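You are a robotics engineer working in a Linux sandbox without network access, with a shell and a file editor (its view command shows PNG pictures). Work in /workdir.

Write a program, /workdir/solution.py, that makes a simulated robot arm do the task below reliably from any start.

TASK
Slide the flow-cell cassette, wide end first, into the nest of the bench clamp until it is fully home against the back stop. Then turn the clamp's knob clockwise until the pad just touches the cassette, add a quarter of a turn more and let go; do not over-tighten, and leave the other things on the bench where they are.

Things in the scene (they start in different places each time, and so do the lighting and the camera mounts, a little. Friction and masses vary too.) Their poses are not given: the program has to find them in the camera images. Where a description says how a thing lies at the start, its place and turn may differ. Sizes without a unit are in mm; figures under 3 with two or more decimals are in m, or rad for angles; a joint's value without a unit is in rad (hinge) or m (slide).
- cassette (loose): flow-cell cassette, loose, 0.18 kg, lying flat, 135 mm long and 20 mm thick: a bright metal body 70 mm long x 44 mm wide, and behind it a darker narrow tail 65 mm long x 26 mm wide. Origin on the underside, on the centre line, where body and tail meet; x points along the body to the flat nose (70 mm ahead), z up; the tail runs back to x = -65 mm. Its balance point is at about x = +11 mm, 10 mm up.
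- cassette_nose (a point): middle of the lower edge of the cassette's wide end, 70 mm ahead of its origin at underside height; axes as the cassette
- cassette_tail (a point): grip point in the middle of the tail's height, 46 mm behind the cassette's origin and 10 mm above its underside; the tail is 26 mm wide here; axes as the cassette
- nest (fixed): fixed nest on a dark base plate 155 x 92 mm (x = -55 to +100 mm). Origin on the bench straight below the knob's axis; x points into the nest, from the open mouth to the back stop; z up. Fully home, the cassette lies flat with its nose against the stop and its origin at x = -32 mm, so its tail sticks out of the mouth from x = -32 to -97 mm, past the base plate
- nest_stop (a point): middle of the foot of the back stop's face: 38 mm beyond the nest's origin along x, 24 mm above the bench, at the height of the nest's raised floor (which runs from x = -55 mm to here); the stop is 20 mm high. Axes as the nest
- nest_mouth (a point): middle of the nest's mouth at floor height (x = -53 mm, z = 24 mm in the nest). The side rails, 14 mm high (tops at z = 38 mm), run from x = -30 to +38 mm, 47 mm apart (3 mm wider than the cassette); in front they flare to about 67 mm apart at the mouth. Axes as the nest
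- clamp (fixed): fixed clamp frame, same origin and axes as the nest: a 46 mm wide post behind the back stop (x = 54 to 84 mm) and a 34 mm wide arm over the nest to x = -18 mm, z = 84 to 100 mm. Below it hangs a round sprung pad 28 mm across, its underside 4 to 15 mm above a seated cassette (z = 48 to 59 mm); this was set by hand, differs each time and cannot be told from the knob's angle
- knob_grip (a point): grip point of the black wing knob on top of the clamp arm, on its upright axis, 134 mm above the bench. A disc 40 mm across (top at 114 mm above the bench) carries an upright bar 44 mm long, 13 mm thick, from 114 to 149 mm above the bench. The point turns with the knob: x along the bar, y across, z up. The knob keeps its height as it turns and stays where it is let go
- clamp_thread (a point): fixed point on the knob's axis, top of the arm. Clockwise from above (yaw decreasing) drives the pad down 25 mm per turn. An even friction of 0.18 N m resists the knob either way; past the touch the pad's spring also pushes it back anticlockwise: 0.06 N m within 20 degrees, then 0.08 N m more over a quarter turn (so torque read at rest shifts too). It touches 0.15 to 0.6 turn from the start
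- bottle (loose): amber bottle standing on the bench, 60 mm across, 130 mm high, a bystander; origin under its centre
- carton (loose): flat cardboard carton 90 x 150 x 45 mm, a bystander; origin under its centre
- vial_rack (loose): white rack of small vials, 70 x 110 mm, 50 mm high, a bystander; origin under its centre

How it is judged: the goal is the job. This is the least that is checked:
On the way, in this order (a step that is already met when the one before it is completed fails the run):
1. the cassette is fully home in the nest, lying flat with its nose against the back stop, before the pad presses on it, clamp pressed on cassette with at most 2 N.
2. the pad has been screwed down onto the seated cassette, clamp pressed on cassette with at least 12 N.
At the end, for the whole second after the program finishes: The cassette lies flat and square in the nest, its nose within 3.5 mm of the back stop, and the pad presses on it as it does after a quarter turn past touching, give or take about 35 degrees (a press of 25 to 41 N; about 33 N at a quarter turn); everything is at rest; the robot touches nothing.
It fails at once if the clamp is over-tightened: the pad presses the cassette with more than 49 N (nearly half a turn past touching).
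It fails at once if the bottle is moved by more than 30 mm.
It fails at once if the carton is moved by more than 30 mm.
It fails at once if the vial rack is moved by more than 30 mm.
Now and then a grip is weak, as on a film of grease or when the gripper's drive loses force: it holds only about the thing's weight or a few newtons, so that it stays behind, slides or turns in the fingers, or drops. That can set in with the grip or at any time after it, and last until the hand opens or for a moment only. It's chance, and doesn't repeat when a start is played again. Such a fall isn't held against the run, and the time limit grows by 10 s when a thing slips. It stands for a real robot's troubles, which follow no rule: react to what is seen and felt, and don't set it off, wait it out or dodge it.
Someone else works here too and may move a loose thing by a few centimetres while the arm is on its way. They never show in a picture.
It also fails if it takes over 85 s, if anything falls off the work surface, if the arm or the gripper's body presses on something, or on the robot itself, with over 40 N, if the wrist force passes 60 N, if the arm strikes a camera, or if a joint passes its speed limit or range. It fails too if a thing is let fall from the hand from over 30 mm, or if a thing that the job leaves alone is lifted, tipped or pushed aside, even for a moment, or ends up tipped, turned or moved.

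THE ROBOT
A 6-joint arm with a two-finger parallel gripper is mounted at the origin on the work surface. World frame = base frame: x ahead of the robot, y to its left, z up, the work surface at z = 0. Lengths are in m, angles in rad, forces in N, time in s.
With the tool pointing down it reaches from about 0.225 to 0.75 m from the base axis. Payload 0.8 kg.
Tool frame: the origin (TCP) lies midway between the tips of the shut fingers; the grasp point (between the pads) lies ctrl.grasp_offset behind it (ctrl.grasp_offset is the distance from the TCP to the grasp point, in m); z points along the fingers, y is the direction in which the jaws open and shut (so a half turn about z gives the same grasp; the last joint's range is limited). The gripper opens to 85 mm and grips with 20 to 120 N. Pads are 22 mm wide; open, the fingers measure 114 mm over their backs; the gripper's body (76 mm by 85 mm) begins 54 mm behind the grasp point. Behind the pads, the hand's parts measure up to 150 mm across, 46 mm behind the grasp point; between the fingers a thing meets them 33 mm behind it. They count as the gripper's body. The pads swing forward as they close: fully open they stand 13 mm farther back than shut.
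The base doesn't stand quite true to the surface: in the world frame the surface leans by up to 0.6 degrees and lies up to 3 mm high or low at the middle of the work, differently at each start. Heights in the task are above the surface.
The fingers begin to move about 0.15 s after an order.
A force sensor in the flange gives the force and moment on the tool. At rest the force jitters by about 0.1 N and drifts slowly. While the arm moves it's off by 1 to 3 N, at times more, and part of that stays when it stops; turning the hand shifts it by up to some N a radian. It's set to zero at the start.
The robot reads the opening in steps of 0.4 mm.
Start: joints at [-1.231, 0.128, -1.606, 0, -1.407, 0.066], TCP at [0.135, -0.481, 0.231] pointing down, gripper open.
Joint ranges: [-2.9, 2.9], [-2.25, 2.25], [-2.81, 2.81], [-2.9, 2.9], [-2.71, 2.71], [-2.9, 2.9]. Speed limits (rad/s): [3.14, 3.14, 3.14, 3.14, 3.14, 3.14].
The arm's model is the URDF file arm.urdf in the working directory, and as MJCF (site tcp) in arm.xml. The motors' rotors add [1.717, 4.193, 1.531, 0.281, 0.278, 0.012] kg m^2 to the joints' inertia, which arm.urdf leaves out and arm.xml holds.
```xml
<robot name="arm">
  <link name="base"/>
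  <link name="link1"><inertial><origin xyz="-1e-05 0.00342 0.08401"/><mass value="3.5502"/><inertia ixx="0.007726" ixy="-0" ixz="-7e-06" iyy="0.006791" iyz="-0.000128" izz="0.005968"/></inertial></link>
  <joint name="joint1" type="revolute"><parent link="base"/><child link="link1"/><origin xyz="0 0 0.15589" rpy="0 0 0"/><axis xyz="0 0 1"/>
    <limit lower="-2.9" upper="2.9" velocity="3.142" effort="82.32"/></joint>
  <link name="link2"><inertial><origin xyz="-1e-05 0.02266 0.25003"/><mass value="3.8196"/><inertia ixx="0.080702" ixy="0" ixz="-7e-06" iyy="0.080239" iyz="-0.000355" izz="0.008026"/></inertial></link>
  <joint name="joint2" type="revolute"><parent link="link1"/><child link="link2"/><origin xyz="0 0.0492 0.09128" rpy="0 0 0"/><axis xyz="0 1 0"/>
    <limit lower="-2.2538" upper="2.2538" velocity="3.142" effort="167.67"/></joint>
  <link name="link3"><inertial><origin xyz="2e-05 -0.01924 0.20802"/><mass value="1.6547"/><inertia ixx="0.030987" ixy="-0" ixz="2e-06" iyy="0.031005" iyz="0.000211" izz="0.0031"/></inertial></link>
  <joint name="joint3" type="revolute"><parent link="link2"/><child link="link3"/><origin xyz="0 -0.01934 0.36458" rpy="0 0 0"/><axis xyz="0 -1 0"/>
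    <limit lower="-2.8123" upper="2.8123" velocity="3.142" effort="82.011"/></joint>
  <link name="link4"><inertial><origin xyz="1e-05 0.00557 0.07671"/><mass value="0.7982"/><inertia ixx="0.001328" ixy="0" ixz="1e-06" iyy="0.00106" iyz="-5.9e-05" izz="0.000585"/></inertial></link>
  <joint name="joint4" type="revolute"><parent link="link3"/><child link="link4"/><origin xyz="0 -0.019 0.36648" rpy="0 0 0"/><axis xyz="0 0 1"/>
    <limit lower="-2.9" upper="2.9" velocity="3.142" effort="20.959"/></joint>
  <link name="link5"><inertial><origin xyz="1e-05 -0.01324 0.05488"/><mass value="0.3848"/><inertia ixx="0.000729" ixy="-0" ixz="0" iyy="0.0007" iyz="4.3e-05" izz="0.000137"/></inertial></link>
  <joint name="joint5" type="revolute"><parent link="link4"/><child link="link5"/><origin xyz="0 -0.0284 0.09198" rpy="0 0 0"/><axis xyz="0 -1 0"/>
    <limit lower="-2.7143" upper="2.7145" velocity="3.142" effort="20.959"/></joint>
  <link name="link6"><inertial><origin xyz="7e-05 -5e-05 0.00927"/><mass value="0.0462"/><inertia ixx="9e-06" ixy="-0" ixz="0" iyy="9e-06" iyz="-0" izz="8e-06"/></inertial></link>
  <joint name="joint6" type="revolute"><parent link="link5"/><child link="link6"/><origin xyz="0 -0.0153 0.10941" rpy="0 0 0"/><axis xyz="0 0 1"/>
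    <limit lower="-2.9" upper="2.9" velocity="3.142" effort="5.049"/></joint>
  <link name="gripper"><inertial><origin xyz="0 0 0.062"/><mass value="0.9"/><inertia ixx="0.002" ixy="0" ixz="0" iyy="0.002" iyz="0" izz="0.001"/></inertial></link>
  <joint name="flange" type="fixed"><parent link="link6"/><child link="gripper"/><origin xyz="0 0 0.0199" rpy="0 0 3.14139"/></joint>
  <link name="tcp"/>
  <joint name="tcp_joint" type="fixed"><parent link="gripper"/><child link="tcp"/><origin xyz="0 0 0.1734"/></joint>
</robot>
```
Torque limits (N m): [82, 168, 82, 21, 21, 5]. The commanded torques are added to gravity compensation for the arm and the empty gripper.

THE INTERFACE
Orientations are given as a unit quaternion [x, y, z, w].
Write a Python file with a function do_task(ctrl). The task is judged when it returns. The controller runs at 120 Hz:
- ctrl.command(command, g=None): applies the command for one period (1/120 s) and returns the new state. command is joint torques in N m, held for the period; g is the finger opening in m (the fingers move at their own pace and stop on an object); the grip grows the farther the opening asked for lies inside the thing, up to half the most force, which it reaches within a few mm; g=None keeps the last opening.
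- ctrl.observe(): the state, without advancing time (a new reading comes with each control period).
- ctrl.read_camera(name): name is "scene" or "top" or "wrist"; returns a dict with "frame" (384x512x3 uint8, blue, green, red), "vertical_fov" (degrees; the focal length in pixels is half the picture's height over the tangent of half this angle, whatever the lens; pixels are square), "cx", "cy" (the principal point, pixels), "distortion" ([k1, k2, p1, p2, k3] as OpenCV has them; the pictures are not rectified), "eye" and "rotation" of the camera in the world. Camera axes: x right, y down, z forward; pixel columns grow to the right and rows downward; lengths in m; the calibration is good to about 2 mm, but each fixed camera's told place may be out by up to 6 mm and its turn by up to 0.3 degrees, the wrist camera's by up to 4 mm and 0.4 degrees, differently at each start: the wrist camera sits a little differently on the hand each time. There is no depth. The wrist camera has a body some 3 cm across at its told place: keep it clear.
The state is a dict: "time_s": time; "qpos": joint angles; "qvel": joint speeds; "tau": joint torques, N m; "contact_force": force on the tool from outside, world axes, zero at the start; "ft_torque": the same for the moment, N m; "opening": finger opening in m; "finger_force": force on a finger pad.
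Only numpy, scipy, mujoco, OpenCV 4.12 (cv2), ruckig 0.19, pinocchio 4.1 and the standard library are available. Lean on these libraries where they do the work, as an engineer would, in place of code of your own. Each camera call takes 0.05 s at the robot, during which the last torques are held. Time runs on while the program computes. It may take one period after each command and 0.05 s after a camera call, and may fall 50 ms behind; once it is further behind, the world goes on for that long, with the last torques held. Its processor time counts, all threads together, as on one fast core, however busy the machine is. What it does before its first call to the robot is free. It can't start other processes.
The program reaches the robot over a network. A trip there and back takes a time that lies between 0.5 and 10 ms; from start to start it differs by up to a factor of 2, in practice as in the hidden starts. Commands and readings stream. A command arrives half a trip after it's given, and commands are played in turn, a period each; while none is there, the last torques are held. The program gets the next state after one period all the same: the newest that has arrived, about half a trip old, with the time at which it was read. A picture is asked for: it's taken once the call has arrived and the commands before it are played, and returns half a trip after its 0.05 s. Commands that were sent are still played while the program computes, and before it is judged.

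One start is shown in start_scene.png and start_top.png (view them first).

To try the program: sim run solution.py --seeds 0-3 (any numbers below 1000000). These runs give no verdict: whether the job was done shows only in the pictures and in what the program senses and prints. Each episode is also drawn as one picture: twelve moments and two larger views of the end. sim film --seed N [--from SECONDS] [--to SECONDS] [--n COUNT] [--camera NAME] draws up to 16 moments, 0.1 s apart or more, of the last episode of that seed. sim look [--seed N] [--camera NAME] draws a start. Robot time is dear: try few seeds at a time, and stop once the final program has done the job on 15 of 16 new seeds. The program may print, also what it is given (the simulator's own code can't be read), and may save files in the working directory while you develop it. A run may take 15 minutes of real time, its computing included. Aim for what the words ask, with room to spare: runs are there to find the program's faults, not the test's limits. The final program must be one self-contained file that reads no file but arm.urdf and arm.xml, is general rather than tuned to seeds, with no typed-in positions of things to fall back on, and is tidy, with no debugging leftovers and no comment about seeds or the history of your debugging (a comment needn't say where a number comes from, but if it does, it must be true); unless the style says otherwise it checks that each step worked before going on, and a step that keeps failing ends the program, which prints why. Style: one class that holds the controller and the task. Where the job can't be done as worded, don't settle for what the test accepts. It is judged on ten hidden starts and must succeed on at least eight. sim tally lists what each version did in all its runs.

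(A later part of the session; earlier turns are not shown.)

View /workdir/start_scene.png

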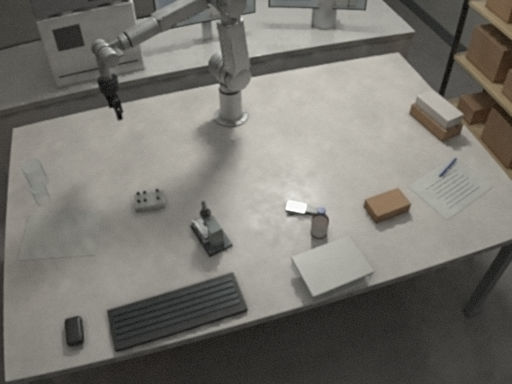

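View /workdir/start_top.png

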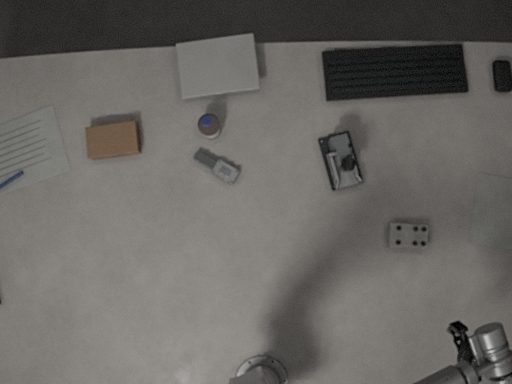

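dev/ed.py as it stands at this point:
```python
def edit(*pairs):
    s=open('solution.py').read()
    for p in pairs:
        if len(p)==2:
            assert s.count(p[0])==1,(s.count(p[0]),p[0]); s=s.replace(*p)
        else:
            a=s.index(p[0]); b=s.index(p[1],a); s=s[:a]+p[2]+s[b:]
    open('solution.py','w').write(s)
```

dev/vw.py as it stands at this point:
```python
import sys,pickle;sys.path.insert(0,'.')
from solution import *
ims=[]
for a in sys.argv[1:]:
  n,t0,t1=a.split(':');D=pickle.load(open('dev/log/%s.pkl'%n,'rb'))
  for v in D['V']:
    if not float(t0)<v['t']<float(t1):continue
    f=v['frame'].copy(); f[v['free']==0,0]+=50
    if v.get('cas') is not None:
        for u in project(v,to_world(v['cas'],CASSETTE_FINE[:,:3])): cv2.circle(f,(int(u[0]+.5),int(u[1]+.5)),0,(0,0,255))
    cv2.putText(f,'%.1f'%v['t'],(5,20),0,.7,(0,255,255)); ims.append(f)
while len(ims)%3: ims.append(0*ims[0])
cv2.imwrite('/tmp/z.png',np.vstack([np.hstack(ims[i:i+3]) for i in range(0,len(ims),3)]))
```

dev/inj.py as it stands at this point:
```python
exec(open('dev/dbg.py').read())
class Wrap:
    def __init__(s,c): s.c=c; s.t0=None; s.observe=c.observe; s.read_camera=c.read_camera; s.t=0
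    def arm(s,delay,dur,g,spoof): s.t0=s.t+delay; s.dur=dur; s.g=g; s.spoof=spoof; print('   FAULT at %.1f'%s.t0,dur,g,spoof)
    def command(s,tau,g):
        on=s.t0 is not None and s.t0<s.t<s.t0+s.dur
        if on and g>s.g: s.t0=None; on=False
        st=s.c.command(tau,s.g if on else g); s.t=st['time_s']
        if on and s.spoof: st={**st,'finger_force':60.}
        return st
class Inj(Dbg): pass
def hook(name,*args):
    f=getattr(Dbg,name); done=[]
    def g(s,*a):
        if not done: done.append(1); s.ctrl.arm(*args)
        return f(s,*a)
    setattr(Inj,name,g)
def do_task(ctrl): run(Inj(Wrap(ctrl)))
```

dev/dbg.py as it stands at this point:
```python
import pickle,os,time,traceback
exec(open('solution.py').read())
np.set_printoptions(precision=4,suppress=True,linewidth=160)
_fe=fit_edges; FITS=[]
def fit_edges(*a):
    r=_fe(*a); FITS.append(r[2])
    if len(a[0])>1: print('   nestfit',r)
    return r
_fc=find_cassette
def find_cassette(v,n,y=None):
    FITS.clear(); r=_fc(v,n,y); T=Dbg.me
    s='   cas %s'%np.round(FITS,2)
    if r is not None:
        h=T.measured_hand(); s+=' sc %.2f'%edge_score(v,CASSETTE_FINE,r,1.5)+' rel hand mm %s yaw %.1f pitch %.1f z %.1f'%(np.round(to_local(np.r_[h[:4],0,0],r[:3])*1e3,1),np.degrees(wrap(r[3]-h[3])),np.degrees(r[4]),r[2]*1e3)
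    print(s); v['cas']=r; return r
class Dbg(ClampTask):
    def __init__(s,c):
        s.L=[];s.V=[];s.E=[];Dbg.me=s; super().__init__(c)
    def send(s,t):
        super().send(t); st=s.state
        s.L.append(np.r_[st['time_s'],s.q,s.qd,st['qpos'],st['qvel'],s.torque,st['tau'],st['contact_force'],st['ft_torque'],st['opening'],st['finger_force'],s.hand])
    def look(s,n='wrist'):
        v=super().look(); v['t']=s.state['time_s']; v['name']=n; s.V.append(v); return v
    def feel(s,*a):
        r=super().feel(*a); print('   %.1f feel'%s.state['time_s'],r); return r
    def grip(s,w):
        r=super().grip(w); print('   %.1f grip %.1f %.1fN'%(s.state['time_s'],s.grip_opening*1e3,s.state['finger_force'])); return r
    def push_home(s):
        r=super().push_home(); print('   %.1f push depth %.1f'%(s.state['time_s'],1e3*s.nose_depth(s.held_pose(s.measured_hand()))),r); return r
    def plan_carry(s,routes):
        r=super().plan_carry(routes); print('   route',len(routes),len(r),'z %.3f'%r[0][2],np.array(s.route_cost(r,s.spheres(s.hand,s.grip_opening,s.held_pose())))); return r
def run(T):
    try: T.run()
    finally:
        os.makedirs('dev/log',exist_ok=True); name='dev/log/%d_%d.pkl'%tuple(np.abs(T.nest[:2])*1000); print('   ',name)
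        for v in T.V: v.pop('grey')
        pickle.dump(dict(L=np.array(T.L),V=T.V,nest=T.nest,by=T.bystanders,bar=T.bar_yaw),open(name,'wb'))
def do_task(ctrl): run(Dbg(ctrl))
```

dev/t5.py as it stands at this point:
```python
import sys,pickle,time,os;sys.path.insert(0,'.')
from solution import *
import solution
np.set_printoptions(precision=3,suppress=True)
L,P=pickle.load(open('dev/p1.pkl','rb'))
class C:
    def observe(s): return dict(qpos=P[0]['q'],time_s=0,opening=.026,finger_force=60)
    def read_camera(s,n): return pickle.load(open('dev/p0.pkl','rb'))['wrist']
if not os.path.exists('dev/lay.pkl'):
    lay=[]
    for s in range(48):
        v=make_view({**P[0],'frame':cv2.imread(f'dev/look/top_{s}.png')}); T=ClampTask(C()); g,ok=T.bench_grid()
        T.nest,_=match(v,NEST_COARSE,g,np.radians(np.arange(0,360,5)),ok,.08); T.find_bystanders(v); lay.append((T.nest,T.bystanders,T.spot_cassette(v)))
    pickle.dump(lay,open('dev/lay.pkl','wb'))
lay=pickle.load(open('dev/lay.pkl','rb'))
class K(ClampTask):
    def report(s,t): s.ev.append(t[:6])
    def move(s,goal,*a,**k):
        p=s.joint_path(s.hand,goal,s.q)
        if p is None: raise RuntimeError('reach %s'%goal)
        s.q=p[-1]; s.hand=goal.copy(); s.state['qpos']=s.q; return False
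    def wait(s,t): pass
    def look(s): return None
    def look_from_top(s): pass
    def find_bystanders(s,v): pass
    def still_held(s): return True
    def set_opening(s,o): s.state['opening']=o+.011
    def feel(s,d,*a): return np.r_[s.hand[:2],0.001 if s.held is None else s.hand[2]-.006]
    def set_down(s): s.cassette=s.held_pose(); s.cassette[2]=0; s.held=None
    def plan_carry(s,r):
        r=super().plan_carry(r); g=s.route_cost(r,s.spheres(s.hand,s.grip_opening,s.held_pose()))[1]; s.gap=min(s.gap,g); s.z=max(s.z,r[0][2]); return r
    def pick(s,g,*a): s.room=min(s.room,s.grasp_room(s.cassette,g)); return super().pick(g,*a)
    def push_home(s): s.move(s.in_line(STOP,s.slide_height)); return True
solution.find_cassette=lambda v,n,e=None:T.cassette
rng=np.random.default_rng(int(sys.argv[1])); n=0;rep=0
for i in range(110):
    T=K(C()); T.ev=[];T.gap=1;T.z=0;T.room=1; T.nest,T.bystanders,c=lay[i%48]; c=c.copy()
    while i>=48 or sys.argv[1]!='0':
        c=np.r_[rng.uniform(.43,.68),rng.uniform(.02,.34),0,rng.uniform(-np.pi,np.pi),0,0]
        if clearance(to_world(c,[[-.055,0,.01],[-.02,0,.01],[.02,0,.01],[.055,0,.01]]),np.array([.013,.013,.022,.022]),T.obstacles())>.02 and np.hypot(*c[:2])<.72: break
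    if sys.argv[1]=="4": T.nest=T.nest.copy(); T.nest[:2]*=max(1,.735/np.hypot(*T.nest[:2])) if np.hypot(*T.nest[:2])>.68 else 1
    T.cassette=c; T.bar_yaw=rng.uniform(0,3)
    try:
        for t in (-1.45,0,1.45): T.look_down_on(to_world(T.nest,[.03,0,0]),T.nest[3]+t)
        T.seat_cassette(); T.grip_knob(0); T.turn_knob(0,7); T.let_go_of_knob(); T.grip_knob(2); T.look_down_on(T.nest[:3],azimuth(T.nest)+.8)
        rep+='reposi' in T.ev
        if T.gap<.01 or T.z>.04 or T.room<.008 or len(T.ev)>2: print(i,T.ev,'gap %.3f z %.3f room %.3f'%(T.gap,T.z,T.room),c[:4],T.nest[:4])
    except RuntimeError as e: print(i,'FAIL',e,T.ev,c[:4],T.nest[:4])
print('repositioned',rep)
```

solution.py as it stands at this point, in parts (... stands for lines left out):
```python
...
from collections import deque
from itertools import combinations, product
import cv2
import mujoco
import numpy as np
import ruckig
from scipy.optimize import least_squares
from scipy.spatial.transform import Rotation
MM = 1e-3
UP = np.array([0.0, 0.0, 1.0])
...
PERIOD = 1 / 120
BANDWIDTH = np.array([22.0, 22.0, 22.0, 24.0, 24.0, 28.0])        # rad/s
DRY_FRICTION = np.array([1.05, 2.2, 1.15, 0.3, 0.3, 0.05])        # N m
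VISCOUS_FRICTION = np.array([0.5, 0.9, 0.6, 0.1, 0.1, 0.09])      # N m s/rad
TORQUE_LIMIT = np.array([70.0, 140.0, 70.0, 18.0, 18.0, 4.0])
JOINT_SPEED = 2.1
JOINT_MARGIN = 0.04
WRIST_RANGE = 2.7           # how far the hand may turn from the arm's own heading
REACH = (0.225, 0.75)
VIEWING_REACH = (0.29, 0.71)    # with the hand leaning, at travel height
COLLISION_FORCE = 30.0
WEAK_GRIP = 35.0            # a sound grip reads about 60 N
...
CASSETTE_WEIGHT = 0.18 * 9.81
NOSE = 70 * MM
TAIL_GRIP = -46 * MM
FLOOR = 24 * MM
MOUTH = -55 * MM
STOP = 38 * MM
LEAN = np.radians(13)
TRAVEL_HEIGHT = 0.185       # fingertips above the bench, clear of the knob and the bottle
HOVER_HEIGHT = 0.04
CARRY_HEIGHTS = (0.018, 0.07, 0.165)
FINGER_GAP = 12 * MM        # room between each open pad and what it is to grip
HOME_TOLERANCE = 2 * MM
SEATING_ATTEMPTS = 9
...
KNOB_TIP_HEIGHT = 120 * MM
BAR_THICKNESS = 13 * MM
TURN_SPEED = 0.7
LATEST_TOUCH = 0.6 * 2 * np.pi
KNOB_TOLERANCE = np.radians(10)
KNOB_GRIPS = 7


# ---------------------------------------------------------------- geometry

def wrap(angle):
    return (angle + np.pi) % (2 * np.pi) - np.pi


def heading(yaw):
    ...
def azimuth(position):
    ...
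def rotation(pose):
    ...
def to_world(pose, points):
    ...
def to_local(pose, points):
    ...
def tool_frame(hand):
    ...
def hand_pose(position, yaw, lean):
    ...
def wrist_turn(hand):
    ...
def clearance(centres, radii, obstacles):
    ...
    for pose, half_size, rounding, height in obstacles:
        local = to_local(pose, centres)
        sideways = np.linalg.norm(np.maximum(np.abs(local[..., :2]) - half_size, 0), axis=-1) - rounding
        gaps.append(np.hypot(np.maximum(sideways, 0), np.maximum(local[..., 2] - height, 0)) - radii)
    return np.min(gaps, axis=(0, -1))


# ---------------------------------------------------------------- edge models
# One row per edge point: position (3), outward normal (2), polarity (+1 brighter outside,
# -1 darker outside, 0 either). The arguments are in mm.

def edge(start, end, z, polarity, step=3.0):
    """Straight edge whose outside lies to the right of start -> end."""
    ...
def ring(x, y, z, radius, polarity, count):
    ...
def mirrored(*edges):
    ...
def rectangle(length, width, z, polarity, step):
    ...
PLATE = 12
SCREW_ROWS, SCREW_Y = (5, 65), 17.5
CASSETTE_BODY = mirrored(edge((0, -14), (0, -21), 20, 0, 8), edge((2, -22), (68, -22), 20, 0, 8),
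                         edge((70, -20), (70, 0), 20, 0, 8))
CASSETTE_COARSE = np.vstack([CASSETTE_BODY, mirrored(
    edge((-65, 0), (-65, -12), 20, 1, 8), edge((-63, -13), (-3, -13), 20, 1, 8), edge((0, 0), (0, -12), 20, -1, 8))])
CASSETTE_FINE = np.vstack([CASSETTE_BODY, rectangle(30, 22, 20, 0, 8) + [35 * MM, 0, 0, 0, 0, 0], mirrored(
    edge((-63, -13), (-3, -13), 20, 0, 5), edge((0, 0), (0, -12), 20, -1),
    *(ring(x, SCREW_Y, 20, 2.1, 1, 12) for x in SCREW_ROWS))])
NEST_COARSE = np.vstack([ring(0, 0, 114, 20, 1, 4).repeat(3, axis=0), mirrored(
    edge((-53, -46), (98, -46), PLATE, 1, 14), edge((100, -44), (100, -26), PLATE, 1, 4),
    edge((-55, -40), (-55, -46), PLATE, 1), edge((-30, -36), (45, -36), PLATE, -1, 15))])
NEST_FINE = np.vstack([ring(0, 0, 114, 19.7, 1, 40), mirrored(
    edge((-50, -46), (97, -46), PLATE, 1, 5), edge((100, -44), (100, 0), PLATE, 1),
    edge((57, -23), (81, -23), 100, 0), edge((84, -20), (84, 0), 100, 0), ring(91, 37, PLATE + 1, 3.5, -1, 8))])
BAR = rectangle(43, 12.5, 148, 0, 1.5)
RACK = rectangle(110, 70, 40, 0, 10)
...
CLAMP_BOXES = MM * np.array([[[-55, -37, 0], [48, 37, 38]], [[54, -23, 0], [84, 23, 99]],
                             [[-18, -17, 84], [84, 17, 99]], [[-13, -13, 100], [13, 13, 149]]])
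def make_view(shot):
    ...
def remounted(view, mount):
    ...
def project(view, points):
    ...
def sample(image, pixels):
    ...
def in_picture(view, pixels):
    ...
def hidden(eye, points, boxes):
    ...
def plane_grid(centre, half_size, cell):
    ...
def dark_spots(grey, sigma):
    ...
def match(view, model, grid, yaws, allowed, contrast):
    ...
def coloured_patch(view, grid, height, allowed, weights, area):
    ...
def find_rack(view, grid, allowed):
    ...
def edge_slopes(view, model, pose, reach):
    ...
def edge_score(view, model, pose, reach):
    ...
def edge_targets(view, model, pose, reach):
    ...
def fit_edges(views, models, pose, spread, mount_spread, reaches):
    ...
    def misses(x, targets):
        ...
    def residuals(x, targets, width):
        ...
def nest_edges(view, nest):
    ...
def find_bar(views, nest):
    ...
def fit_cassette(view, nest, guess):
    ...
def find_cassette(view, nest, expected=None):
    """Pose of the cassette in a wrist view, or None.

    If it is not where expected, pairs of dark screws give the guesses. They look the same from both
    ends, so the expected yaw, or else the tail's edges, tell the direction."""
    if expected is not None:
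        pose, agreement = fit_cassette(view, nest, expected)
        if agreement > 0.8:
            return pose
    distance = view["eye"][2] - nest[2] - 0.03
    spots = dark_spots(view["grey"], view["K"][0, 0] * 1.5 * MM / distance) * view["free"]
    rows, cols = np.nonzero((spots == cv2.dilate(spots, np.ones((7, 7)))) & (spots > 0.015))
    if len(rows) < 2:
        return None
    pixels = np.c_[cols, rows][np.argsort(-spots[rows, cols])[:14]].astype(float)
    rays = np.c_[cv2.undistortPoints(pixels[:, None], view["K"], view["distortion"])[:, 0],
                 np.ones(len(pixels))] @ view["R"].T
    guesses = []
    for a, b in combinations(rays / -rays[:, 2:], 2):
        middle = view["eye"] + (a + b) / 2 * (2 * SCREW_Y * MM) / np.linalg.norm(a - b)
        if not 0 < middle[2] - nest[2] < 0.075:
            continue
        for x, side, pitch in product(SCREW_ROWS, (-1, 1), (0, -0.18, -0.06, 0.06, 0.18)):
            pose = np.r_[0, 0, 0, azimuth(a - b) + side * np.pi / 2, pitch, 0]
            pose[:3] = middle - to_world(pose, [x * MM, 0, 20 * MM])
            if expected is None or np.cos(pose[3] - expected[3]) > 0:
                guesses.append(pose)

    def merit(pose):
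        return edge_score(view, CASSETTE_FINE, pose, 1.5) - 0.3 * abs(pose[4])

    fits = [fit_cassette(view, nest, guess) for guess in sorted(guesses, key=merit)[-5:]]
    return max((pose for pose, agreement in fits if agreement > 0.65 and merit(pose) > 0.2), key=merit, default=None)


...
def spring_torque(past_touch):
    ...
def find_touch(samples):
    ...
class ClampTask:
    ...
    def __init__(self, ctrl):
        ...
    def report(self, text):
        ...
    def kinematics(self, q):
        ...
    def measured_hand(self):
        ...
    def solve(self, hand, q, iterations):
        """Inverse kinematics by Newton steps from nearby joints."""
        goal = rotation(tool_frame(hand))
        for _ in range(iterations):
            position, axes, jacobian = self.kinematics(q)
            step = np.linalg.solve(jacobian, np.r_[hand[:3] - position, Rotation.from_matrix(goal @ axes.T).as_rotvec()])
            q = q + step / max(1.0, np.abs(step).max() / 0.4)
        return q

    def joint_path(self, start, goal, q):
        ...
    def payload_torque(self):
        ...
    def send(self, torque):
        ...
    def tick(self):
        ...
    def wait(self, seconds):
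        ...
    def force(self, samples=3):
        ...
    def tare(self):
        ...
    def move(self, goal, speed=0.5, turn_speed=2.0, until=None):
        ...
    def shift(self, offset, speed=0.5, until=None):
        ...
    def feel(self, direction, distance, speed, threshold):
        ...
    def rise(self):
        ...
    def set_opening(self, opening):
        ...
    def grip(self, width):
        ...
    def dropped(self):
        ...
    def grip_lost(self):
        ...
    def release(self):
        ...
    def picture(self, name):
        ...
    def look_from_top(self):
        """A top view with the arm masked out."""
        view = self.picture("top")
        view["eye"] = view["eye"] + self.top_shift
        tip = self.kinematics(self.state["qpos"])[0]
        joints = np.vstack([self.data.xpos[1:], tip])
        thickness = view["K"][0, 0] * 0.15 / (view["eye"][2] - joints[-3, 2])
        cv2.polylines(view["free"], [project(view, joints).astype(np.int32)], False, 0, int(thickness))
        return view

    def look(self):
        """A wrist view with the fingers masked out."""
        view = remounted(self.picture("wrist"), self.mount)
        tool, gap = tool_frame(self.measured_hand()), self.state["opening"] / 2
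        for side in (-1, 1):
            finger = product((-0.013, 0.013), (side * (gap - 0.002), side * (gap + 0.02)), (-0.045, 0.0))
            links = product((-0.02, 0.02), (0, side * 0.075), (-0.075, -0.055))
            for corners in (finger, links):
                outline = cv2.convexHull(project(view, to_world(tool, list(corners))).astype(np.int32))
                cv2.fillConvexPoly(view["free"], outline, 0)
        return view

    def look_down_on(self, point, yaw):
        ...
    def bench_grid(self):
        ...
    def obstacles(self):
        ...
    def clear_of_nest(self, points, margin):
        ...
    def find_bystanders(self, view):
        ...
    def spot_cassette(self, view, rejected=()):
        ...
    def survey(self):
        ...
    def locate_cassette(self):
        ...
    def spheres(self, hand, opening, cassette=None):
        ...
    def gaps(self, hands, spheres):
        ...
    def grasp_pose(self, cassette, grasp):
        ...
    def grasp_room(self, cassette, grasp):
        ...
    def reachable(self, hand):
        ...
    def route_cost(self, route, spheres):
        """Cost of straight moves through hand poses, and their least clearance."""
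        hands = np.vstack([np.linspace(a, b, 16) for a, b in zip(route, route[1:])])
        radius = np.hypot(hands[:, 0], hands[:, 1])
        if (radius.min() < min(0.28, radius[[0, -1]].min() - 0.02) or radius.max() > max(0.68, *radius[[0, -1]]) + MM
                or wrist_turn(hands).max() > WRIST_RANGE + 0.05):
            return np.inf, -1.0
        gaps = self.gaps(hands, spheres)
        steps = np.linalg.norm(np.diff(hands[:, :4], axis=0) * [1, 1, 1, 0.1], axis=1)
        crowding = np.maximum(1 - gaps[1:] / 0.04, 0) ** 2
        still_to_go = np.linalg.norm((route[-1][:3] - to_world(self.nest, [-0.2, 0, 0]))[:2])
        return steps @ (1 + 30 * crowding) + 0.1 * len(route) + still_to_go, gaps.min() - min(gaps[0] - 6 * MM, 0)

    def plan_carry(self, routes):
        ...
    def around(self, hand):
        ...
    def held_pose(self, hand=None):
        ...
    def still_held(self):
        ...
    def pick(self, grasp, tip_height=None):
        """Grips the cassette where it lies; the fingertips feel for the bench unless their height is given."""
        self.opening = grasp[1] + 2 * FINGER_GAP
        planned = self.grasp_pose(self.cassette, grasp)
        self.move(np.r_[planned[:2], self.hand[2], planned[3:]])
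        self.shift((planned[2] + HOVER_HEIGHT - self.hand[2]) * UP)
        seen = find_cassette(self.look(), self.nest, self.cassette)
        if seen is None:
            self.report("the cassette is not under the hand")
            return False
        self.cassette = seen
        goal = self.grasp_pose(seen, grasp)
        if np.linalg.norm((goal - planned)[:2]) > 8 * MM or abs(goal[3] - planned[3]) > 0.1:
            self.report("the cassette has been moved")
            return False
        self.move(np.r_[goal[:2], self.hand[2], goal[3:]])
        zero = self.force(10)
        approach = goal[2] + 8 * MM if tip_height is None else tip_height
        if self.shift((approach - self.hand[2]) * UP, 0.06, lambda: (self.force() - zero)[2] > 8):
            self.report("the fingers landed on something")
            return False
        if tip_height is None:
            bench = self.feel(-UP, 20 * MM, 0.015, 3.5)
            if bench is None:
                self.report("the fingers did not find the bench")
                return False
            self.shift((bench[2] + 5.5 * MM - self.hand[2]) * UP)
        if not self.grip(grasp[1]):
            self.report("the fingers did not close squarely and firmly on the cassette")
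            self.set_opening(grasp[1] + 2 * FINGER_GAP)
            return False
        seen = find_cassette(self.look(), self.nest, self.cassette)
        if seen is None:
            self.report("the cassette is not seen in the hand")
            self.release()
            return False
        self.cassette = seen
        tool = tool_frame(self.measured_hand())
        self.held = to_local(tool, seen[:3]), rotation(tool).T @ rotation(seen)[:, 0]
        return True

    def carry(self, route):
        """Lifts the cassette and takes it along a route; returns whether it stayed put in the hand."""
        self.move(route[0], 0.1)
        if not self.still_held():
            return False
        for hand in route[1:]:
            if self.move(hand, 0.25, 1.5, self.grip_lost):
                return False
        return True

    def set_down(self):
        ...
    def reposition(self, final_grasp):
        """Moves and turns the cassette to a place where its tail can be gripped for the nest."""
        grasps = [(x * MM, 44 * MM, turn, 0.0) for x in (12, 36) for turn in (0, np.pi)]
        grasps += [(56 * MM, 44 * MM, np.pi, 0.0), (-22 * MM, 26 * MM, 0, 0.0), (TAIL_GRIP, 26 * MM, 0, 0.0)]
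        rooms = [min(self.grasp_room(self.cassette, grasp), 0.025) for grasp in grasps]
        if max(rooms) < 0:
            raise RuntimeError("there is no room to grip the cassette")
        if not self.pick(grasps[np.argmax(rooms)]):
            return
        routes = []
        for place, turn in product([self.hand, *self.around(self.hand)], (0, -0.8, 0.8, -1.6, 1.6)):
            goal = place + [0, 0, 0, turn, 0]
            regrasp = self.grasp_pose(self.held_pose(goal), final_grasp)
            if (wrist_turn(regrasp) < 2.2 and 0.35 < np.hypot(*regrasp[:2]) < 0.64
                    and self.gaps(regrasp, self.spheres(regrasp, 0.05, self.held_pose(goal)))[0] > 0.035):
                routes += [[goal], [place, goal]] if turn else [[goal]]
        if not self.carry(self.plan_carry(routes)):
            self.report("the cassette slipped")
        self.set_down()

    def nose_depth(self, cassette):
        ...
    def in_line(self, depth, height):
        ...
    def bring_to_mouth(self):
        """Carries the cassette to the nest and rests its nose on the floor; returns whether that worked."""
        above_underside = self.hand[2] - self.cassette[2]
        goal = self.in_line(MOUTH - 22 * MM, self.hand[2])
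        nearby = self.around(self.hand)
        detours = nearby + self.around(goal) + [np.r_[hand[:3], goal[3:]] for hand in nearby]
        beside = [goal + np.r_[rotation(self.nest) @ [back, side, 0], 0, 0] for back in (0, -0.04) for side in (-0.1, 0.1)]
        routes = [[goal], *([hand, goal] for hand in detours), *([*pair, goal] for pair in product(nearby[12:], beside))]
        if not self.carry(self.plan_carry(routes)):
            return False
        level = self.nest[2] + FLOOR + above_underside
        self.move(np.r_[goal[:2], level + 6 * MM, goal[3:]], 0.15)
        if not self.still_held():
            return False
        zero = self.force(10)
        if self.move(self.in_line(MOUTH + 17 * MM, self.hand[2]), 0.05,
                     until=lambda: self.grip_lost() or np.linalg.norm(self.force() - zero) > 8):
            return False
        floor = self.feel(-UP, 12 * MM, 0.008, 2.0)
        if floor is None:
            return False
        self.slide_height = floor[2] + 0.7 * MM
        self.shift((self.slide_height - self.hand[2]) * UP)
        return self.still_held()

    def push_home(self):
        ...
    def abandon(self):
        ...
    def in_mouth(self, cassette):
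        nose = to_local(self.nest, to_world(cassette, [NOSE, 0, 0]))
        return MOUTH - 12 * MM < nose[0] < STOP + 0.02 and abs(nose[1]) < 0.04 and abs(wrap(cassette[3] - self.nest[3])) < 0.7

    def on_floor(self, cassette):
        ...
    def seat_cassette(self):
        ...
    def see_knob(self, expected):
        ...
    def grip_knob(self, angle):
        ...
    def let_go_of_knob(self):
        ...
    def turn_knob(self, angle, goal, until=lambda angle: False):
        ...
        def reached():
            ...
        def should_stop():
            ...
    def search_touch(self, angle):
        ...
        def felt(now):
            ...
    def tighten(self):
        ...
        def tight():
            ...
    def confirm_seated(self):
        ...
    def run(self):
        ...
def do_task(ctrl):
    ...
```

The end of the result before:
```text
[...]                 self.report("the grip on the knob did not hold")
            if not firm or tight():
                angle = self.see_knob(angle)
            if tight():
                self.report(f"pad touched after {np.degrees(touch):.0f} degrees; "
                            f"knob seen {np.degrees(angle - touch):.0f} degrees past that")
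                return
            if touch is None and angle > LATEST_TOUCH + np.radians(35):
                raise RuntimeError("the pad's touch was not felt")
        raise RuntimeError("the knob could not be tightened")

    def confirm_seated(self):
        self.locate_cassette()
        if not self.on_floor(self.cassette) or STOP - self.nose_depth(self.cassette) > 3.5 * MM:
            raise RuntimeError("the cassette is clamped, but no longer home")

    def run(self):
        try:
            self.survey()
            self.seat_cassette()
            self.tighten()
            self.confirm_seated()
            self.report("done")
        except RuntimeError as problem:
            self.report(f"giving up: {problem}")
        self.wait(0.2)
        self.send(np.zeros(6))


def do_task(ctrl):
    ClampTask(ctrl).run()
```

```bash
cd /workdir; python - <<'E'
import sys;sys.path.insert(0,'dev')
from ed import edit
edit(
('''            step = np.linalg.solve(jacobian, np.r_[hand[:3] - position, Rotation.from_matrix(goal @ axes.T).as_rotvec()])
''','''            error = np.r_[hand[:3] - position, Rotation.from_matrix(goal @ axes.T).as_rotvec()]
            step = np.linalg.solve(jacobian, error)
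'''),
('''[back, side, 0], 0, 0] for back in (0, -0.04) for side in (-0.1, 0.1)]
        routes = [[goal], *([hand, goal] for hand in detours), *([*pair, goal] for pair in product(nearby[12:], beside))]
''','''[back, side, 0], 0, 0]
                  for back, side in product((0, -0.04), (-0.1, 0.1))]
        routes = [[goal], *([hand, goal] for hand in detours),
                  *([*pair, goal] for pair in product(nearby[12:], beside))]
'''),
('''        return MOUTH - 12 * MM < nose[0] < STOP + 0.02 and abs(nose[1]) < 0.04 and abs(wrap(cassette[3] - self.nest[3])) < 0.7
''','''        return (MOUTH - 12 * MM < nose[0] < STOP + 0.02 and abs(nose[1]) < 0.04
                and abs(wrap(cassette[3] - self.nest[3])) < 0.7)
'''),
('''        """Cost of straight moves through hand poses, and their least clearance."""''',
'''        """Cost of straight moves through hand poses, and their least clearance.

        The cost counts length, closeness to obstacles, stops and the way left to the nest's mouth.
        A route that starts in a tight spot only has to get no tighter."""'''),
('''        return view

    def look_down_on''','''        return view

    def look_down_on'''),
)
E
wc -l solution.py; sim run solution.py --seeds 100-103; sim run solution.py --seeds 104-107
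```

```text
1124 solution.py
seed 100: ran (40.41 s, 0.92 s of it while the program computed)
  peaks (forces smoothed over 0.04 s; joint_speed as a share of its limit): {'wrist_N': 10.77, 'joint_speed': 0.65}
  printed:
      5.7 s  nest at [ 0.548 -0.099 -0.003 -0.323]; also seen: carton, bottle, rack
     24.0 s  cassette in the nest, nose seen -0.8 mm from the stop
     38.1 s  pad touched after 165 degrees; knob seen 88 degrees past that
     38.8 s  done
seed 101: ran (42.63 s, 0.9 s of it while the program computed)
  peaks (forces smoothed over 0.04 s; joint_speed as a share of its limit): {'wrist_N': 8.59, 'joint_speed': 0.64}
  printed:
      5.7 s  nest at [ 0.661 -0.046 -0.003  0.07 ]; also seen: carton, bottle, rack
     23.2 s  cassette in the nest, nose seen -0.6 mm from the stop
     40.4 s  pad touched after 153 degrees; knob seen 87 degrees past that
     41.1 s  done
seed 102: ran (43.38 s, 0.67 s of it while the program computed)
  peaks (forces smoothed over 0.04 s; joint_speed as a share of its limit): {'wrist_N': 10.43, 'joint_speed': 0.64}; upsets: ['cassette was moved 26 mm at 7.0 s']
  printed:
      5.4 s  nest at [ 0.561 -0.209 -0.007 -0.139]; also seen: carton, bottle, rack
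     24.0 s  cassette in the nest, nose seen -1.4 mm from the stop
     41.0 s  pad touched after 151 degrees; knob seen 88 degrees past that
     41.8 s  done
seed 103: ran (43.48 s, 0.7 s of it while the program computed)
  peaks (forces smoothed over 0.04 s; joint_speed as a share of its limit): {'wrist_N': 9.07, 'joint_speed': 0.66}; upsets: ['cassette was moved 18 mm at 7.2 s']
  printed:
      5.5 s  nest at [ 0.609 -0.133 -0.005  0.251]; also seen: carton, bottle, rack
     24.7 s  cassette in the nest, nose seen -0.9 mm from the stop
     40.9 s  pad touched after 137 degrees; knob seen 88 degrees past that
     41.9 s  done
seed 100 drawn, picture: /workdir/pics/film_17_100.png
seed 101 drawn, picture: /workdir/pics/film_17_101.png
seed 102 drawn, picture: /workdir/pics/film_17_102.png
seed 103 drawn, picture: /workdir/pics/film_17_103.png
4 run
seed 104: ran (37.2 s, 0.76 s of it while the program computed)
  peaks (forces smoothed over 0.04 s; joint_speed as a share of its limit): {'wrist_N': 10.47, 'joint_speed': 0.65}
  printed:
      5.8 s  nest at [ 0.602 -0.042 -0.003 -0.261]; also seen: carton, bottle, rack
     23.3 s  cassette in the nest, nose seen -1.4 mm from the stop
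     34.8 s  pad touched after 94 degrees; knob seen 89 degrees past that
     35.6 s  done
seed 105: ran (42.96 s, 0.82 s of it while the program computed)
  peaks (forces smoothed over 0.04 s; joint_speed as a share of its limit): {'wrist_N': 10.87, 'joint_speed': 0.65}; upsets: ['cassette was moved 29 mm at 7.6 s']
  printed:
      5.8 s  nest at [ 0.673 -0.009 -0.001  0.012]; also seen: carton, bottle, rack
     23.5 s  cassette in the nest, nose seen -0.3 mm from the stop
     40.7 s  pad touched after 157 degrees; knob seen 87 degrees past that
     41.4 s  done
seed 106: ran (71.61 s, 1.18 s of it while the program computed)
  peaks (forces smoothed over 0.04 s; joint_speed as a share of its limit): {'wrist_N': 11.82, 'joint_speed': 0.65}
  printed:
      5.6 s  nest at [ 0.598 -0.097 -0.001 -0.027]; also seen: carton, bottle, rack
      8.7 s  repositioning the cassette for a grip on its tail
     13.6 s  the cassette slipped
     17.1 s  repositioning the cassette for a grip on its tail
     34.4 s  the cassette slipped or is blocked: putting it down
     51.2 s  cassette in the nest, nose seen -1.6 mm from the stop
     69.4 s  pad touched after 191 degrees; knob seen 87 degrees past that
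     70.0 s  done
seed 107: ran (89.91 s, 2.23 s of it while the program computed)
  peaks (forces smoothed over 0.04 s; joint_speed as a share of its limit): {'wrist_N': 7.85, 'joint_speed': 0.65}
  printed:
      5.5 s  nest at [ 0.552 -0.085 -0.004  0.17 ]; also seen: carton, bottle, rack
      8.8 s  repositioning the cassette for a grip on its tail
     14.7 s  the cassette slipped
     19.2 s  repositioning the cassette for a grip on its tail
     24.5 s  the cassette is not seen in the hand
     27.8 s  repositioning the cassette for a grip on its tail
     33.2 s  the cassette is not seen in the hand
     36.5 s  repositioning the cassette for a grip on its tail
     42.2 s  the cassette slipped
     46.3 s  repositioning the cassette for a grip on its tail
     51.6 s  the cassette is not seen in the hand
     54.9 s  repositioning the cassette for a grip on its tail
     60.2 s  the cassette is not seen in the hand
     63.5 s  repositioning the cassette for a grip on its tail
     68.9 s  the cassette is not seen in the hand
     72.2 s  repositioning the cassette for a grip on its tail
     77.6 s  the cassette is not seen in the hand
     80.9 s  repositioning the cassette for a grip on its tail
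     86.7 s  the cassette slipped
     88.4 s  giving up: the cassette could not be seated
seed 104 drawn, picture: /workdir/pics/film_21_104.png
seed 105 drawn, picture: /workdir/pics/film_21_105.png
seed 106 drawn, picture: /workdir/pics/film_21_106.png
seed 107 drawn, picture: /workdir/pics/film_21_107.png
4 run
```

```bash
cd /workdir; printf "exec(open('dev/dbg.py').read())\nSEATING_ATTEMPTS=2\n" > dev/short.py; sim run dev/short.py --seeds 107; python dev/vw.py $(ls -t dev/log | head -1 | sed s/.pkl//):7:30 563_10:8:15
```

View /tmp/z.png

```text
seed 107: ran (24.89 s, 1.03 s of it while the program computed)
  peaks (forces smoothed over 0.04 s; joint_speed as a share of its limit): {'wrist_N': 7.01, 'joint_speed': 0.65}
  printed:
       nestfit (array([ 0.5521, -0.0855, -0.0042,  0.1699,  0.0006, -0.0016]), array([-0.0014,  0.0013, -0.0009, -0.0007,  0.0006, -0.    ]), np.float64(0.8948717948717949))
      5.5 s  nest at [ 0.552 -0.085 -0.004  0.17 ]; also seen: carton, bottle, rack
       cas [0.89 0.88 0.88 0.91 0.91] sc 0.78 rel hand mm [  69.5   19.5 -190.3] yaw -77.8 pitch 0.0 z -9.5
      8.7 s  repositioning the cassette for a grip on its tail
       cas [0.43 0.79 0.7  0.86 0.82 0.88] sc 0.48 rel hand mm [ 11.   -1.  -33.1] yaw 179.9 pitch 0.1 z -2.7
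       13.3 feel [ 0.6218  0.1514 -0.0082]
       14.0 grip 42.6 65.0N
       cas [0.78 0.16 0.16 0.16 0.17 0.19]
     14.1 s  the cassette is not seen in the hand
       cas [0.85 0.82 0.84 0.84 0.85] sc 0.78 rel hand mm [  75.4   23.8 -190.8] yaw -77.8 pitch 0.1 z -10.0
     17.4 s  repositioning the cassette for a grip on its tail
       cas [0.41 0.76 0.68 0.79 0.78 0.85] sc 0.47 rel hand mm [ 10.5  -0.9 -33.2] yaw -180.0 pitch 0.1 z -3.2
       21.9 feel [ 0.6224  0.1502 -0.0082]
       22.7 grip 42.6 65.0N
       cas [0.78 0.18 0.29 0.37 0.28 0.25]
     22.8 s  the cassette is not seen in the hand
     23.4 s  giving up: the cassette could not be seated
        dev/log/552_85.pkl
seed 107 drawn, picture: /workdir/pics/film_22_107.png
1 run
```

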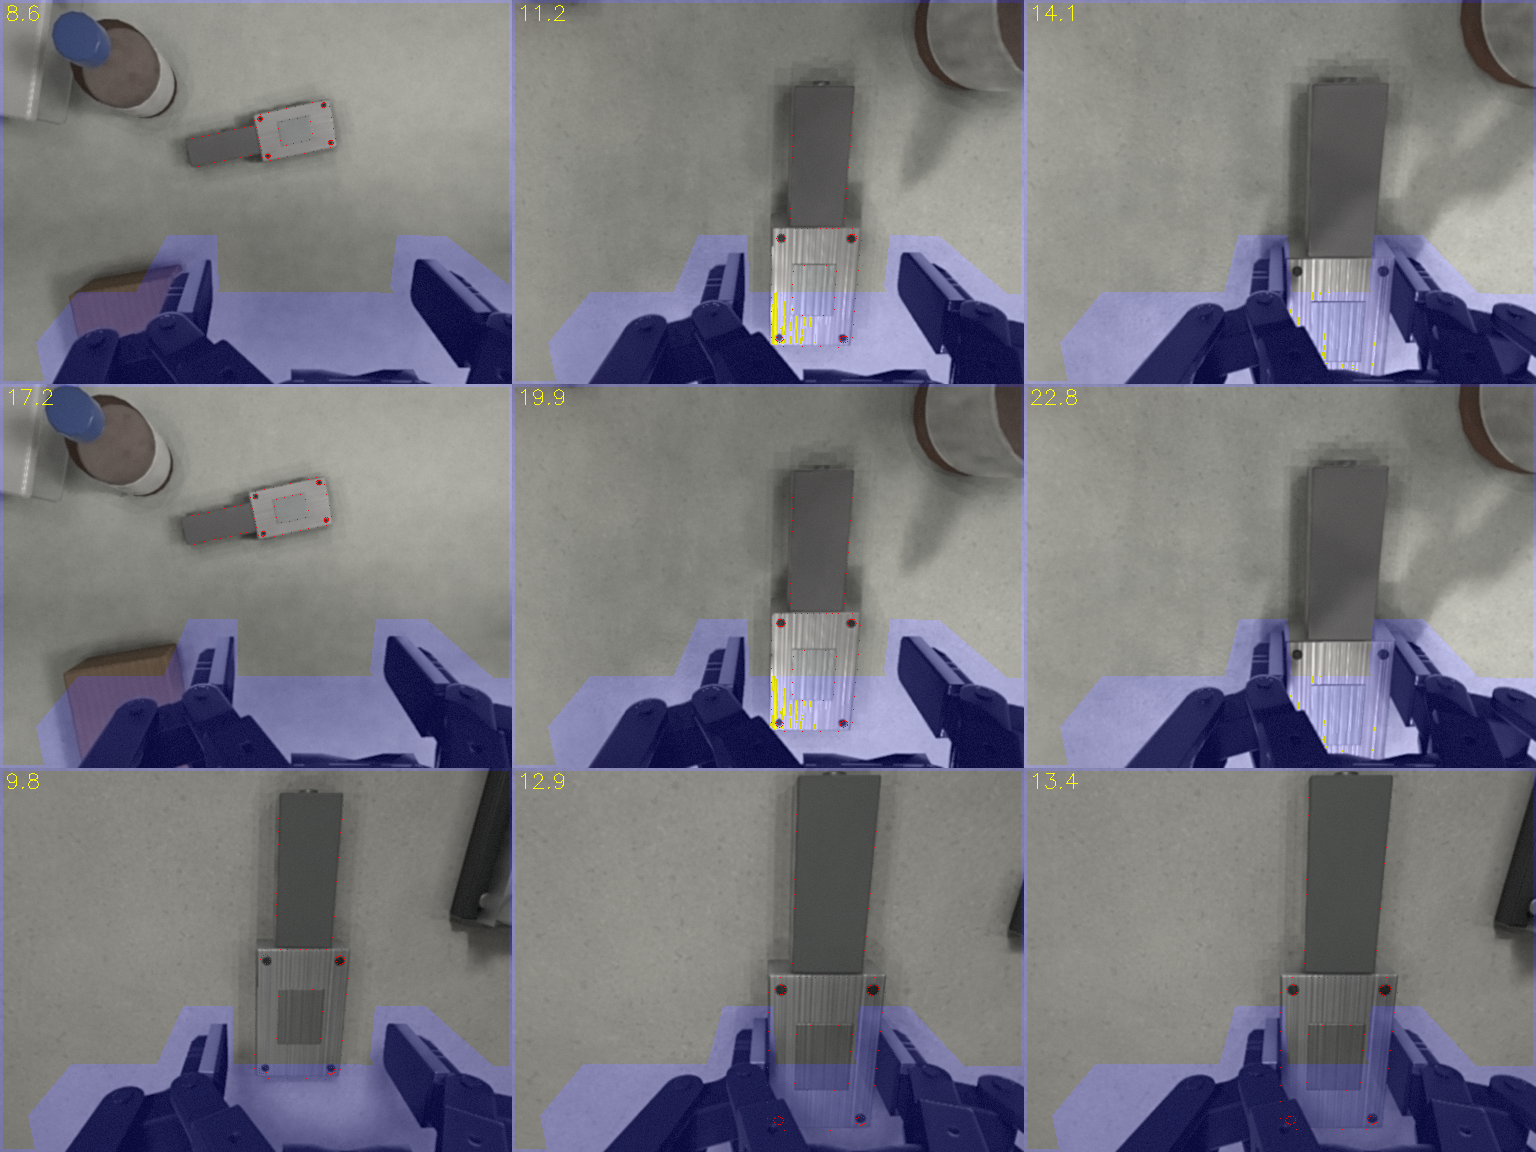

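```bash
cd /workdir; python - <<'E'
import sys;sys.path.insert(0,'dev')
from ed import edit
edit(
('''    if expected is not None:
        pose, agreement = fit_cassette(view, nest, expected)
''','# ------------------------------','''    fits = [] if expected is None else [fit_cassette(view, nest, expected)]
    if fits and fits[0][1] > 0.8:
        return fits[0][0]

    def merit(pose):
        return edge_score(view, CASSETTE_FINE, pose, 1.5) - 0.3 * abs(pose[4])

    guesses = [pose for pose in screw_guesses(view, nest) if expected is None or np.cos(pose[3] - expected[3]) > 0]
    fits += [fit_cassette(view, nest, guess) for guess in sorted(guesses, key=merit)[-5:]]
    return max((pose for pose, agreement in fits if agreement > 0.62 and merit(pose) > 0.2), key=merit, default=None)


'''),
('def find_cassette(','''def screw_guesses(view, nest):
    """Poses of the cassette that would put a pair of its screws on a pair of dark spots in the view."""
    distance = view["eye"][2] - nest[2] - 0.03
    spots = dark_spots(view["grey"], view["K"][0, 0] * 1.5 * MM / distance) * view["free"]
    rows, cols = np.nonzero((spots == cv2.dilate(spots, np.ones((7, 7)))) & (spots > 0.015))
    if len(rows) < 2:
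        return
    pixels = np.c_[cols, rows][np.argsort(-spots[rows, cols])[:14]].astype(float)
    rays = np.c_[cv2.undistortPoints(pixels[:, None], view["K"], view["distortion"])[:, 0],
                 np.ones(len(pixels))] @ view["R"].T
    for a, b in combinations(rays / -rays[:, 2:], 2):
        middle = view["eye"] + (a + b) / 2 * (2 * SCREW_Y * MM) / np.linalg.norm(a - b)
        if 0 < middle[2] - nest[2] < 0.075:
            for x, side, pitch in product(SCREW_ROWS, (-1, 1), (0, -0.18, -0.06, 0.06, 0.18)):
                pose = np.r_[0, 0, 0, azimuth(a - b) + side * np.pi / 2, pitch, 0]
                pose[:3] = middle - to_world(pose, [x * MM, 0, 20 * MM])
                yield pose


def find_cassette('''),
('''        for side in (-1, 1):
            finger =''','''        tips = -0.02 if self.state["finger_force"] > 5 else 0.0     # a gripped cassette hides the fingertips
        for side in (-1, 1):
            finger ='''),
('(side * (gap - 0.002), side * (gap + 0.02)), (-0.045, 0.0))','(side * gap, side * (gap + 0.02)), (-0.045, tips))'),
('''        seen = find_cassette(self.look(), self.nest, self.cassette)
        if seen is None:
            self.report("the cassette is not seen in''','        return True','''        seen = find_cassette(self.look(), self.nest, self.cassette)
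        if seen is not None:
            self.cassette = seen
        tool = tool_frame(self.measured_hand())
        self.held = to_local(tool, self.cassette[:3]), rotation(tool).T @ rotation(self.cassette)[:, 0]
'''),
('    def carry(self, route):','    def set_down','''    def carry(self, route, check):
        """Lifts the cassette and, if check() then agrees, takes it along a route; returns whether the grip held."""
        self.move(route[0], 0.1)
        return check() and not any(self.move(hand, 0.25, 1.5, self.grip_lost) for hand in route[1:])

'''),
('''        if not self.carry(self.plan_carry(routes)):
            self.report''','''        if not self.carry(self.plan_carry(routes), lambda: not self.grip_lost()):
            self.report'''),
('''        if not self.carry(self.plan_carry(routes)):''','''        if not self.carry(self.plan_carry(routes), self.still_held):'''),
('        grasps = [(x * MM, 44','        rooms =','''        grasps = [(x * MM, width * MM, turn, 0.0) for x, width, turn in (
            (12, 44, 0), (30, 44, np.pi), (36, 44, 0), (56, 44, np.pi), (14, 44, np.pi), (-22, 26, 0), (-46, 26, 0))]
'''),
)
E
python dev/t5.py 5; sim run dev/dbg.py --seeds 106-107
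```

```text
repositioned 26
seed 106: ran (54.39 s, 0.79 s of it while the program computed)
  peaks (forces smoothed over 0.04 s; joint_speed as a share of its limit): {'wrist_N': 9.71, 'joint_speed': 0.65}
  printed:
       nestfit (array([ 0.5984, -0.0966, -0.0013, -0.0269, -0.0023,  0.0039]), array([-0.0021,  0.0007, -0.0003,  0.0003,  0.0036,  0.0002]), np.float64(0.87468671679198))
      5.5 s  nest at [ 0.598 -0.097 -0.001 -0.027]; also seen: carton, bottle, rack
       cas [0.96 0.99 0.96 0.99 0.99] sc 0.78 rel hand mm [  78.2   21.1 -189.7] yaw -21.4 pitch 0.0 z -6.0
      8.7 s  repositioning the cassette for a grip on its tail
       cas [0.33 0.93 0.93 0.93 0.91 0.91] sc 0.73 rel hand mm [-15.3  -0.8 -35.6] yaw -0.4 pitch 0.3 z -1.6
       12.4 feel [ 0.6642  0.0765 -0.0059]
       13.1 grip 42.6 64.7N
       cas [0.94] sc 0.40 rel hand mm [-11.8  -0.7  -1.8] yaw -0.2 pitch -0.0 z -1.8
       route 44 2 z 0.018 [0.5501 0.0252]
       15.7 feel [ 0.5444  0.0764 -0.0007]
       cas [0.96 0.94 0.96 0.97 0.96] sc 0.77 rel hand mm [  78.6   21.9 -191.1] yaw -22.8 pitch -0.2 z -7.3
       cas [0.84] sc 0.81 rel hand mm [ 45.1  -0.7 -35. ] yaw -0.5 pitch 0.7 z -2.6
       21.0 feel [ 0.5531  0.1313 -0.0006]
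       21.8 grip 24.7 61.0N
       cas [0.86] sc 0.54 rel hand mm [46.1 -0.2 -7.3] yaw 0.2 pitch 0.7 z -2.1
       route 205 3 z 0.023 [0.9458 0.0178]
       cas [0.91] sc 0.56 rel hand mm [46.  -0.3 -7.7] yaw 0.2 pitch 1.2 z 15.3
       cas [0.91] sc 0.58 rel hand mm [45.8 -0.3 -8. ] yaw 0.0 pitch 1.2 z 27.8
       27.9 feel [ 0.4448 -0.0928  0.0283]
       cas [0.9] sc 0.56 rel hand mm [46.  -0.2 -7.4] yaw 0.0 pitch 0.8 z 21.7
       32.1 push depth 39.0 True
       cas [0.91 0.93 0.93 0.94 0.96] sc 0.75 rel hand mm [  75.7   23.  -165. ] yaw 0.1 pitch -0.1 z 18.8
     33.9 s  cassette in the nest, nose seen -1.3 mm from the stop
       36.2 grip 12.0 63.3N
       44.9 grip 12.0 63.3N
     52.1 s  pad touched after 191 degrees; knob seen 88 degrees past that
       cas [0.94 0.94 0.99 0.99 0.97] sc 0.68 rel hand mm [  74.1   22.7 -166.2] yaw 0.3 pitch 3.4 z 17.6
     52.8 s  done
        dev/log/598_96.pkl
seed 107: ran (54.65 s, 0.89 s of it while the program computed)
  peaks (forces smoothed over 0.04 s; joint_speed as a share of its limit): {'wrist_N': 11.26, 'joint_speed': 0.65}
  printed:
       nestfit (array([ 0.5521, -0.0854, -0.0043,  0.1696,  0.0008, -0.0015]), array([-0.0015,  0.0013, -0.001 , -0.0005,  0.0007, -0.    ]), np.float64(0.8871794871794871))
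      5.5 s  nest at [ 0.552 -0.085 -0.004  0.17 ]; also seen: carton, bottle, rack
       cas [0.92 0.89 0.88 0.91 0.91] sc 0.78 rel hand mm [  69.5   19.5 -190.4] yaw -77.8 pitch 0.0 z -9.6
      8.7 s  repositioning the cassette for a grip on its tail
       cas [0.51 0.82 0.75 0.88 0.86 0.8 ] sc 0.54 rel hand mm [ 28.4  -1.1 -35.2] yaw 179.5 pitch 0.3 z -4.9
       13.2 feel [ 0.6057  0.1423 -0.0081]
       13.9 grip 42.6 64.8N
       cas [0.87] sc 0.47 rel hand mm [30.7 -0.7 -0.5] yaw -179.1 pitch 0.3 z -2.7
       route 58 2 z 0.015 [0.5944 0.0292]
       16.7 feel [ 0.4325  0.0422 -0.0012]
       cas [0.89 0.89 0.91 0.92 0.9 ] sc 0.78 rel hand mm [  74.2   21.9 -189.8] yaw -27.1 pitch -0.0 z -9.0
       cas [0.96] sc 0.87 rel hand mm [ 45.3  -1.4 -36.3] yaw -0.2 pitch -0.3 z -5.4
       23.4 feel [ 0.4501  0.1184 -0.0018]
       24.1 grip 24.7 60.5N
       cas [0.9] sc 0.60 rel hand mm [46.3 -0.8 -8.5] yaw 1.0 pitch -0.5 z -4.4
       route 205 3 z 0.022 [0.9547 0.0179]
       cas [0.94] sc 0.60 rel hand mm [46.4 -0.9 -9.1] yaw 1.0 pitch -0.6 z 12.6
       cas [0.82] sc 0.56 rel hand mm [46.4 -0.6 -7.6] yaw 0.4 pitch -0.6 z 26.3
       30.9 feel [ 0.4003 -0.1116  0.028 ]
       cas [0.83] sc 0.57 rel hand mm [46.3 -0.6 -7.7] yaw 0.5 pitch -0.4 z 21.1
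       35.0 push depth 37.7 True
       cas [0.86 0.9  0.78 0.88 0.85] sc 0.75 rel hand mm [  74.8   24.3 -159.3] yaw 0.2 pitch -0.0 z 21.5
     36.8 s  cassette in the nest, nose seen 0.2 mm from the stop
       39.1 grip 12.3 63.6N
       48.5 grip 12.3 63.6N
     52.1 s  pad touched after 108 degrees; knob seen 88 degrees past that
       cas [0.85 0.86 0.81 0.89 0.85] sc 0.75 rel hand mm [  75.8   22.3 -162.7] yaw -0.3 pitch -0.0 z 17.9
     53.0 s  done
        dev/log/552_85.pkl
seed 106 drawn, picture: /workdir/pics/film_24_106.png
seed 107 drawn, picture: /workdir/pics/film_24_107.png
2 run
```

```bash
cd /workdir; sim run solution.py --seeds 200-203 | grep -v -e drawn -e printed; sim run solution.py --seeds 204-207 | grep -v -e drawn -e printed
```

```text
seed 200: ran (51.16 s, 0.75 s of it while the program computed)
  peaks (forces smoothed over 0.04 s; joint_speed as a share of its limit): {'wrist_N': 8.63, 'joint_speed': 0.65}
      5.8 s  nest at [ 0.576  0.021 -0.002 -0.219]; also seen: carton, bottle, rack
      7.5 s  repositioning the cassette for a grip on its tail
     31.3 s  cassette in the nest, nose seen -0.7 mm from the stop
     48.7 s  pad touched after 163 degrees; knob seen 88 degrees past that
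     49.5 s  done
seed 201: ran (39.8 s, 1.16 s of it while the program computed)
  peaks (forces smoothed over 0.04 s; joint_speed as a share of its limit): {'wrist_N': 11.91, 'joint_speed': 0.65}
      5.6 s  nest at [ 0.588 -0.103 -0.005  0.058]; also seen: carton, bottle, rack
     22.9 s  cassette in the nest, nose seen -1.5 mm from the stop
     37.4 s  pad touched after 70 degrees; knob seen 89 degrees past that
     38.2 s  done
seed 202: ran (43.23 s, 0.72 s of it while the program computed)
  peaks (forces smoothed over 0.04 s; joint_speed as a share of its limit): {'wrist_N': 9.28, 'joint_speed': 0.65}
      5.3 s  nest at [ 0.642 -0.22  -0.007  0.131]; also seen: carton, bottle, rack
     25.5 s  cassette in the nest, nose seen -1.0 mm from the stop
     40.7 s  pad touched after 96 degrees; knob seen 90 degrees past that
     41.7 s  done
seed 203: ran (38.51 s, 1.03 s of it while the program computed)
  peaks (forces smoothed over 0.04 s; joint_speed as a share of its limit): {'wrist_N': 9.71, 'joint_speed': 0.63}; upsets: ['cassette was moved 23 mm at 8.1 s']
      5.8 s  nest at [ 0.674 -0.05  -0.004 -0.189]; also seen: carton, bottle, rack
      8.9 s  the cassette has been moved
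     25.0 s  cassette in the nest, nose seen -1.4 mm from the stop
     36.3 s  pad touched after 85 degrees; knob seen 88 degrees past that
     37.0 s  done
4 run
seed 204: ran (36.78 s, 0.72 s of it while the program computed)
  peaks (forces smoothed over 0.04 s; joint_speed as a share of its limit): {'wrist_N': 10.61, 'joint_speed': 0.65}
      5.8 s  nest at [ 0.614  0.048 -0.002 -0.19 ]; also seen: carton, bottle, rack
     22.9 s  cassette in the nest, nose seen -1.4 mm from the stop
     34.4 s  pad touched after 91 degrees; knob seen 88 degrees past that
     35.2 s  done
seed 205: ran (39.77 s, 0.78 s of it while the program computed)
  peaks (forces smoothed over 0.04 s; joint_speed as a share of its limit): {'wrist_N': 11.42, 'joint_speed': 0.63}; upsets: ['cassette was moved 21 mm at 6.8 s']
      5.6 s  nest at [ 0.641 -0.129 -0.001 -0.22 ]; also seen: carton, bottle, rack
     22.7 s  cassette in the nest, nose seen -1.1 mm from the stop
     37.6 s  pad touched after 84 degrees; knob seen 88 degrees past that
     38.2 s  done
seed 206: ran (72.07 s, 1.73 s of it while the program computed)
  peaks (forces smoothed over 0.04 s; joint_speed as a share of its limit): {'wrist_N': 12.32, 'joint_speed': 0.65}; upsets: ['cassette was moved 22 mm at 10.6 s']
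      5.7 s  nest at [ 0.599 -0.091 -0.004 -0.118]; also seen: carton, bottle, rack
      8.9 s  repositioning the cassette for a grip on its tail
     11.4 s  the cassette has been moved
     14.2 s  repositioning the cassette for a grip on its tail
     36.5 s  the cassette slipped or is blocked: putting it down
     55.0 s  cassette in the nest, nose seen -1.5 mm from the stop
     69.8 s  pad touched after 89 degrees; knob seen 89 degrees past that
     70.4 s  done
seed 207: ran (46.5 s, 1.23 s of it while the program computed)
  peaks (forces smoothed over 0.04 s; joint_speed as a share of its limit): {'wrist_N': 9.64, 'joint_speed': 0.65}; upsets: ['cassette was moved 16 mm at 6.8 s']
      5.5 s  nest at [ 0.575 -0.134 -0.     0.049]; also seen: carton, bottle, rack
     12.1 s  the cassette slipped or is blocked: putting it down
     29.6 s  cassette in the nest, nose seen -0.8 mm from the stop
     44.0 s  pad touched after 73 degrees; knob seen 88 degrees past that
     44.9 s  done
4 run
```

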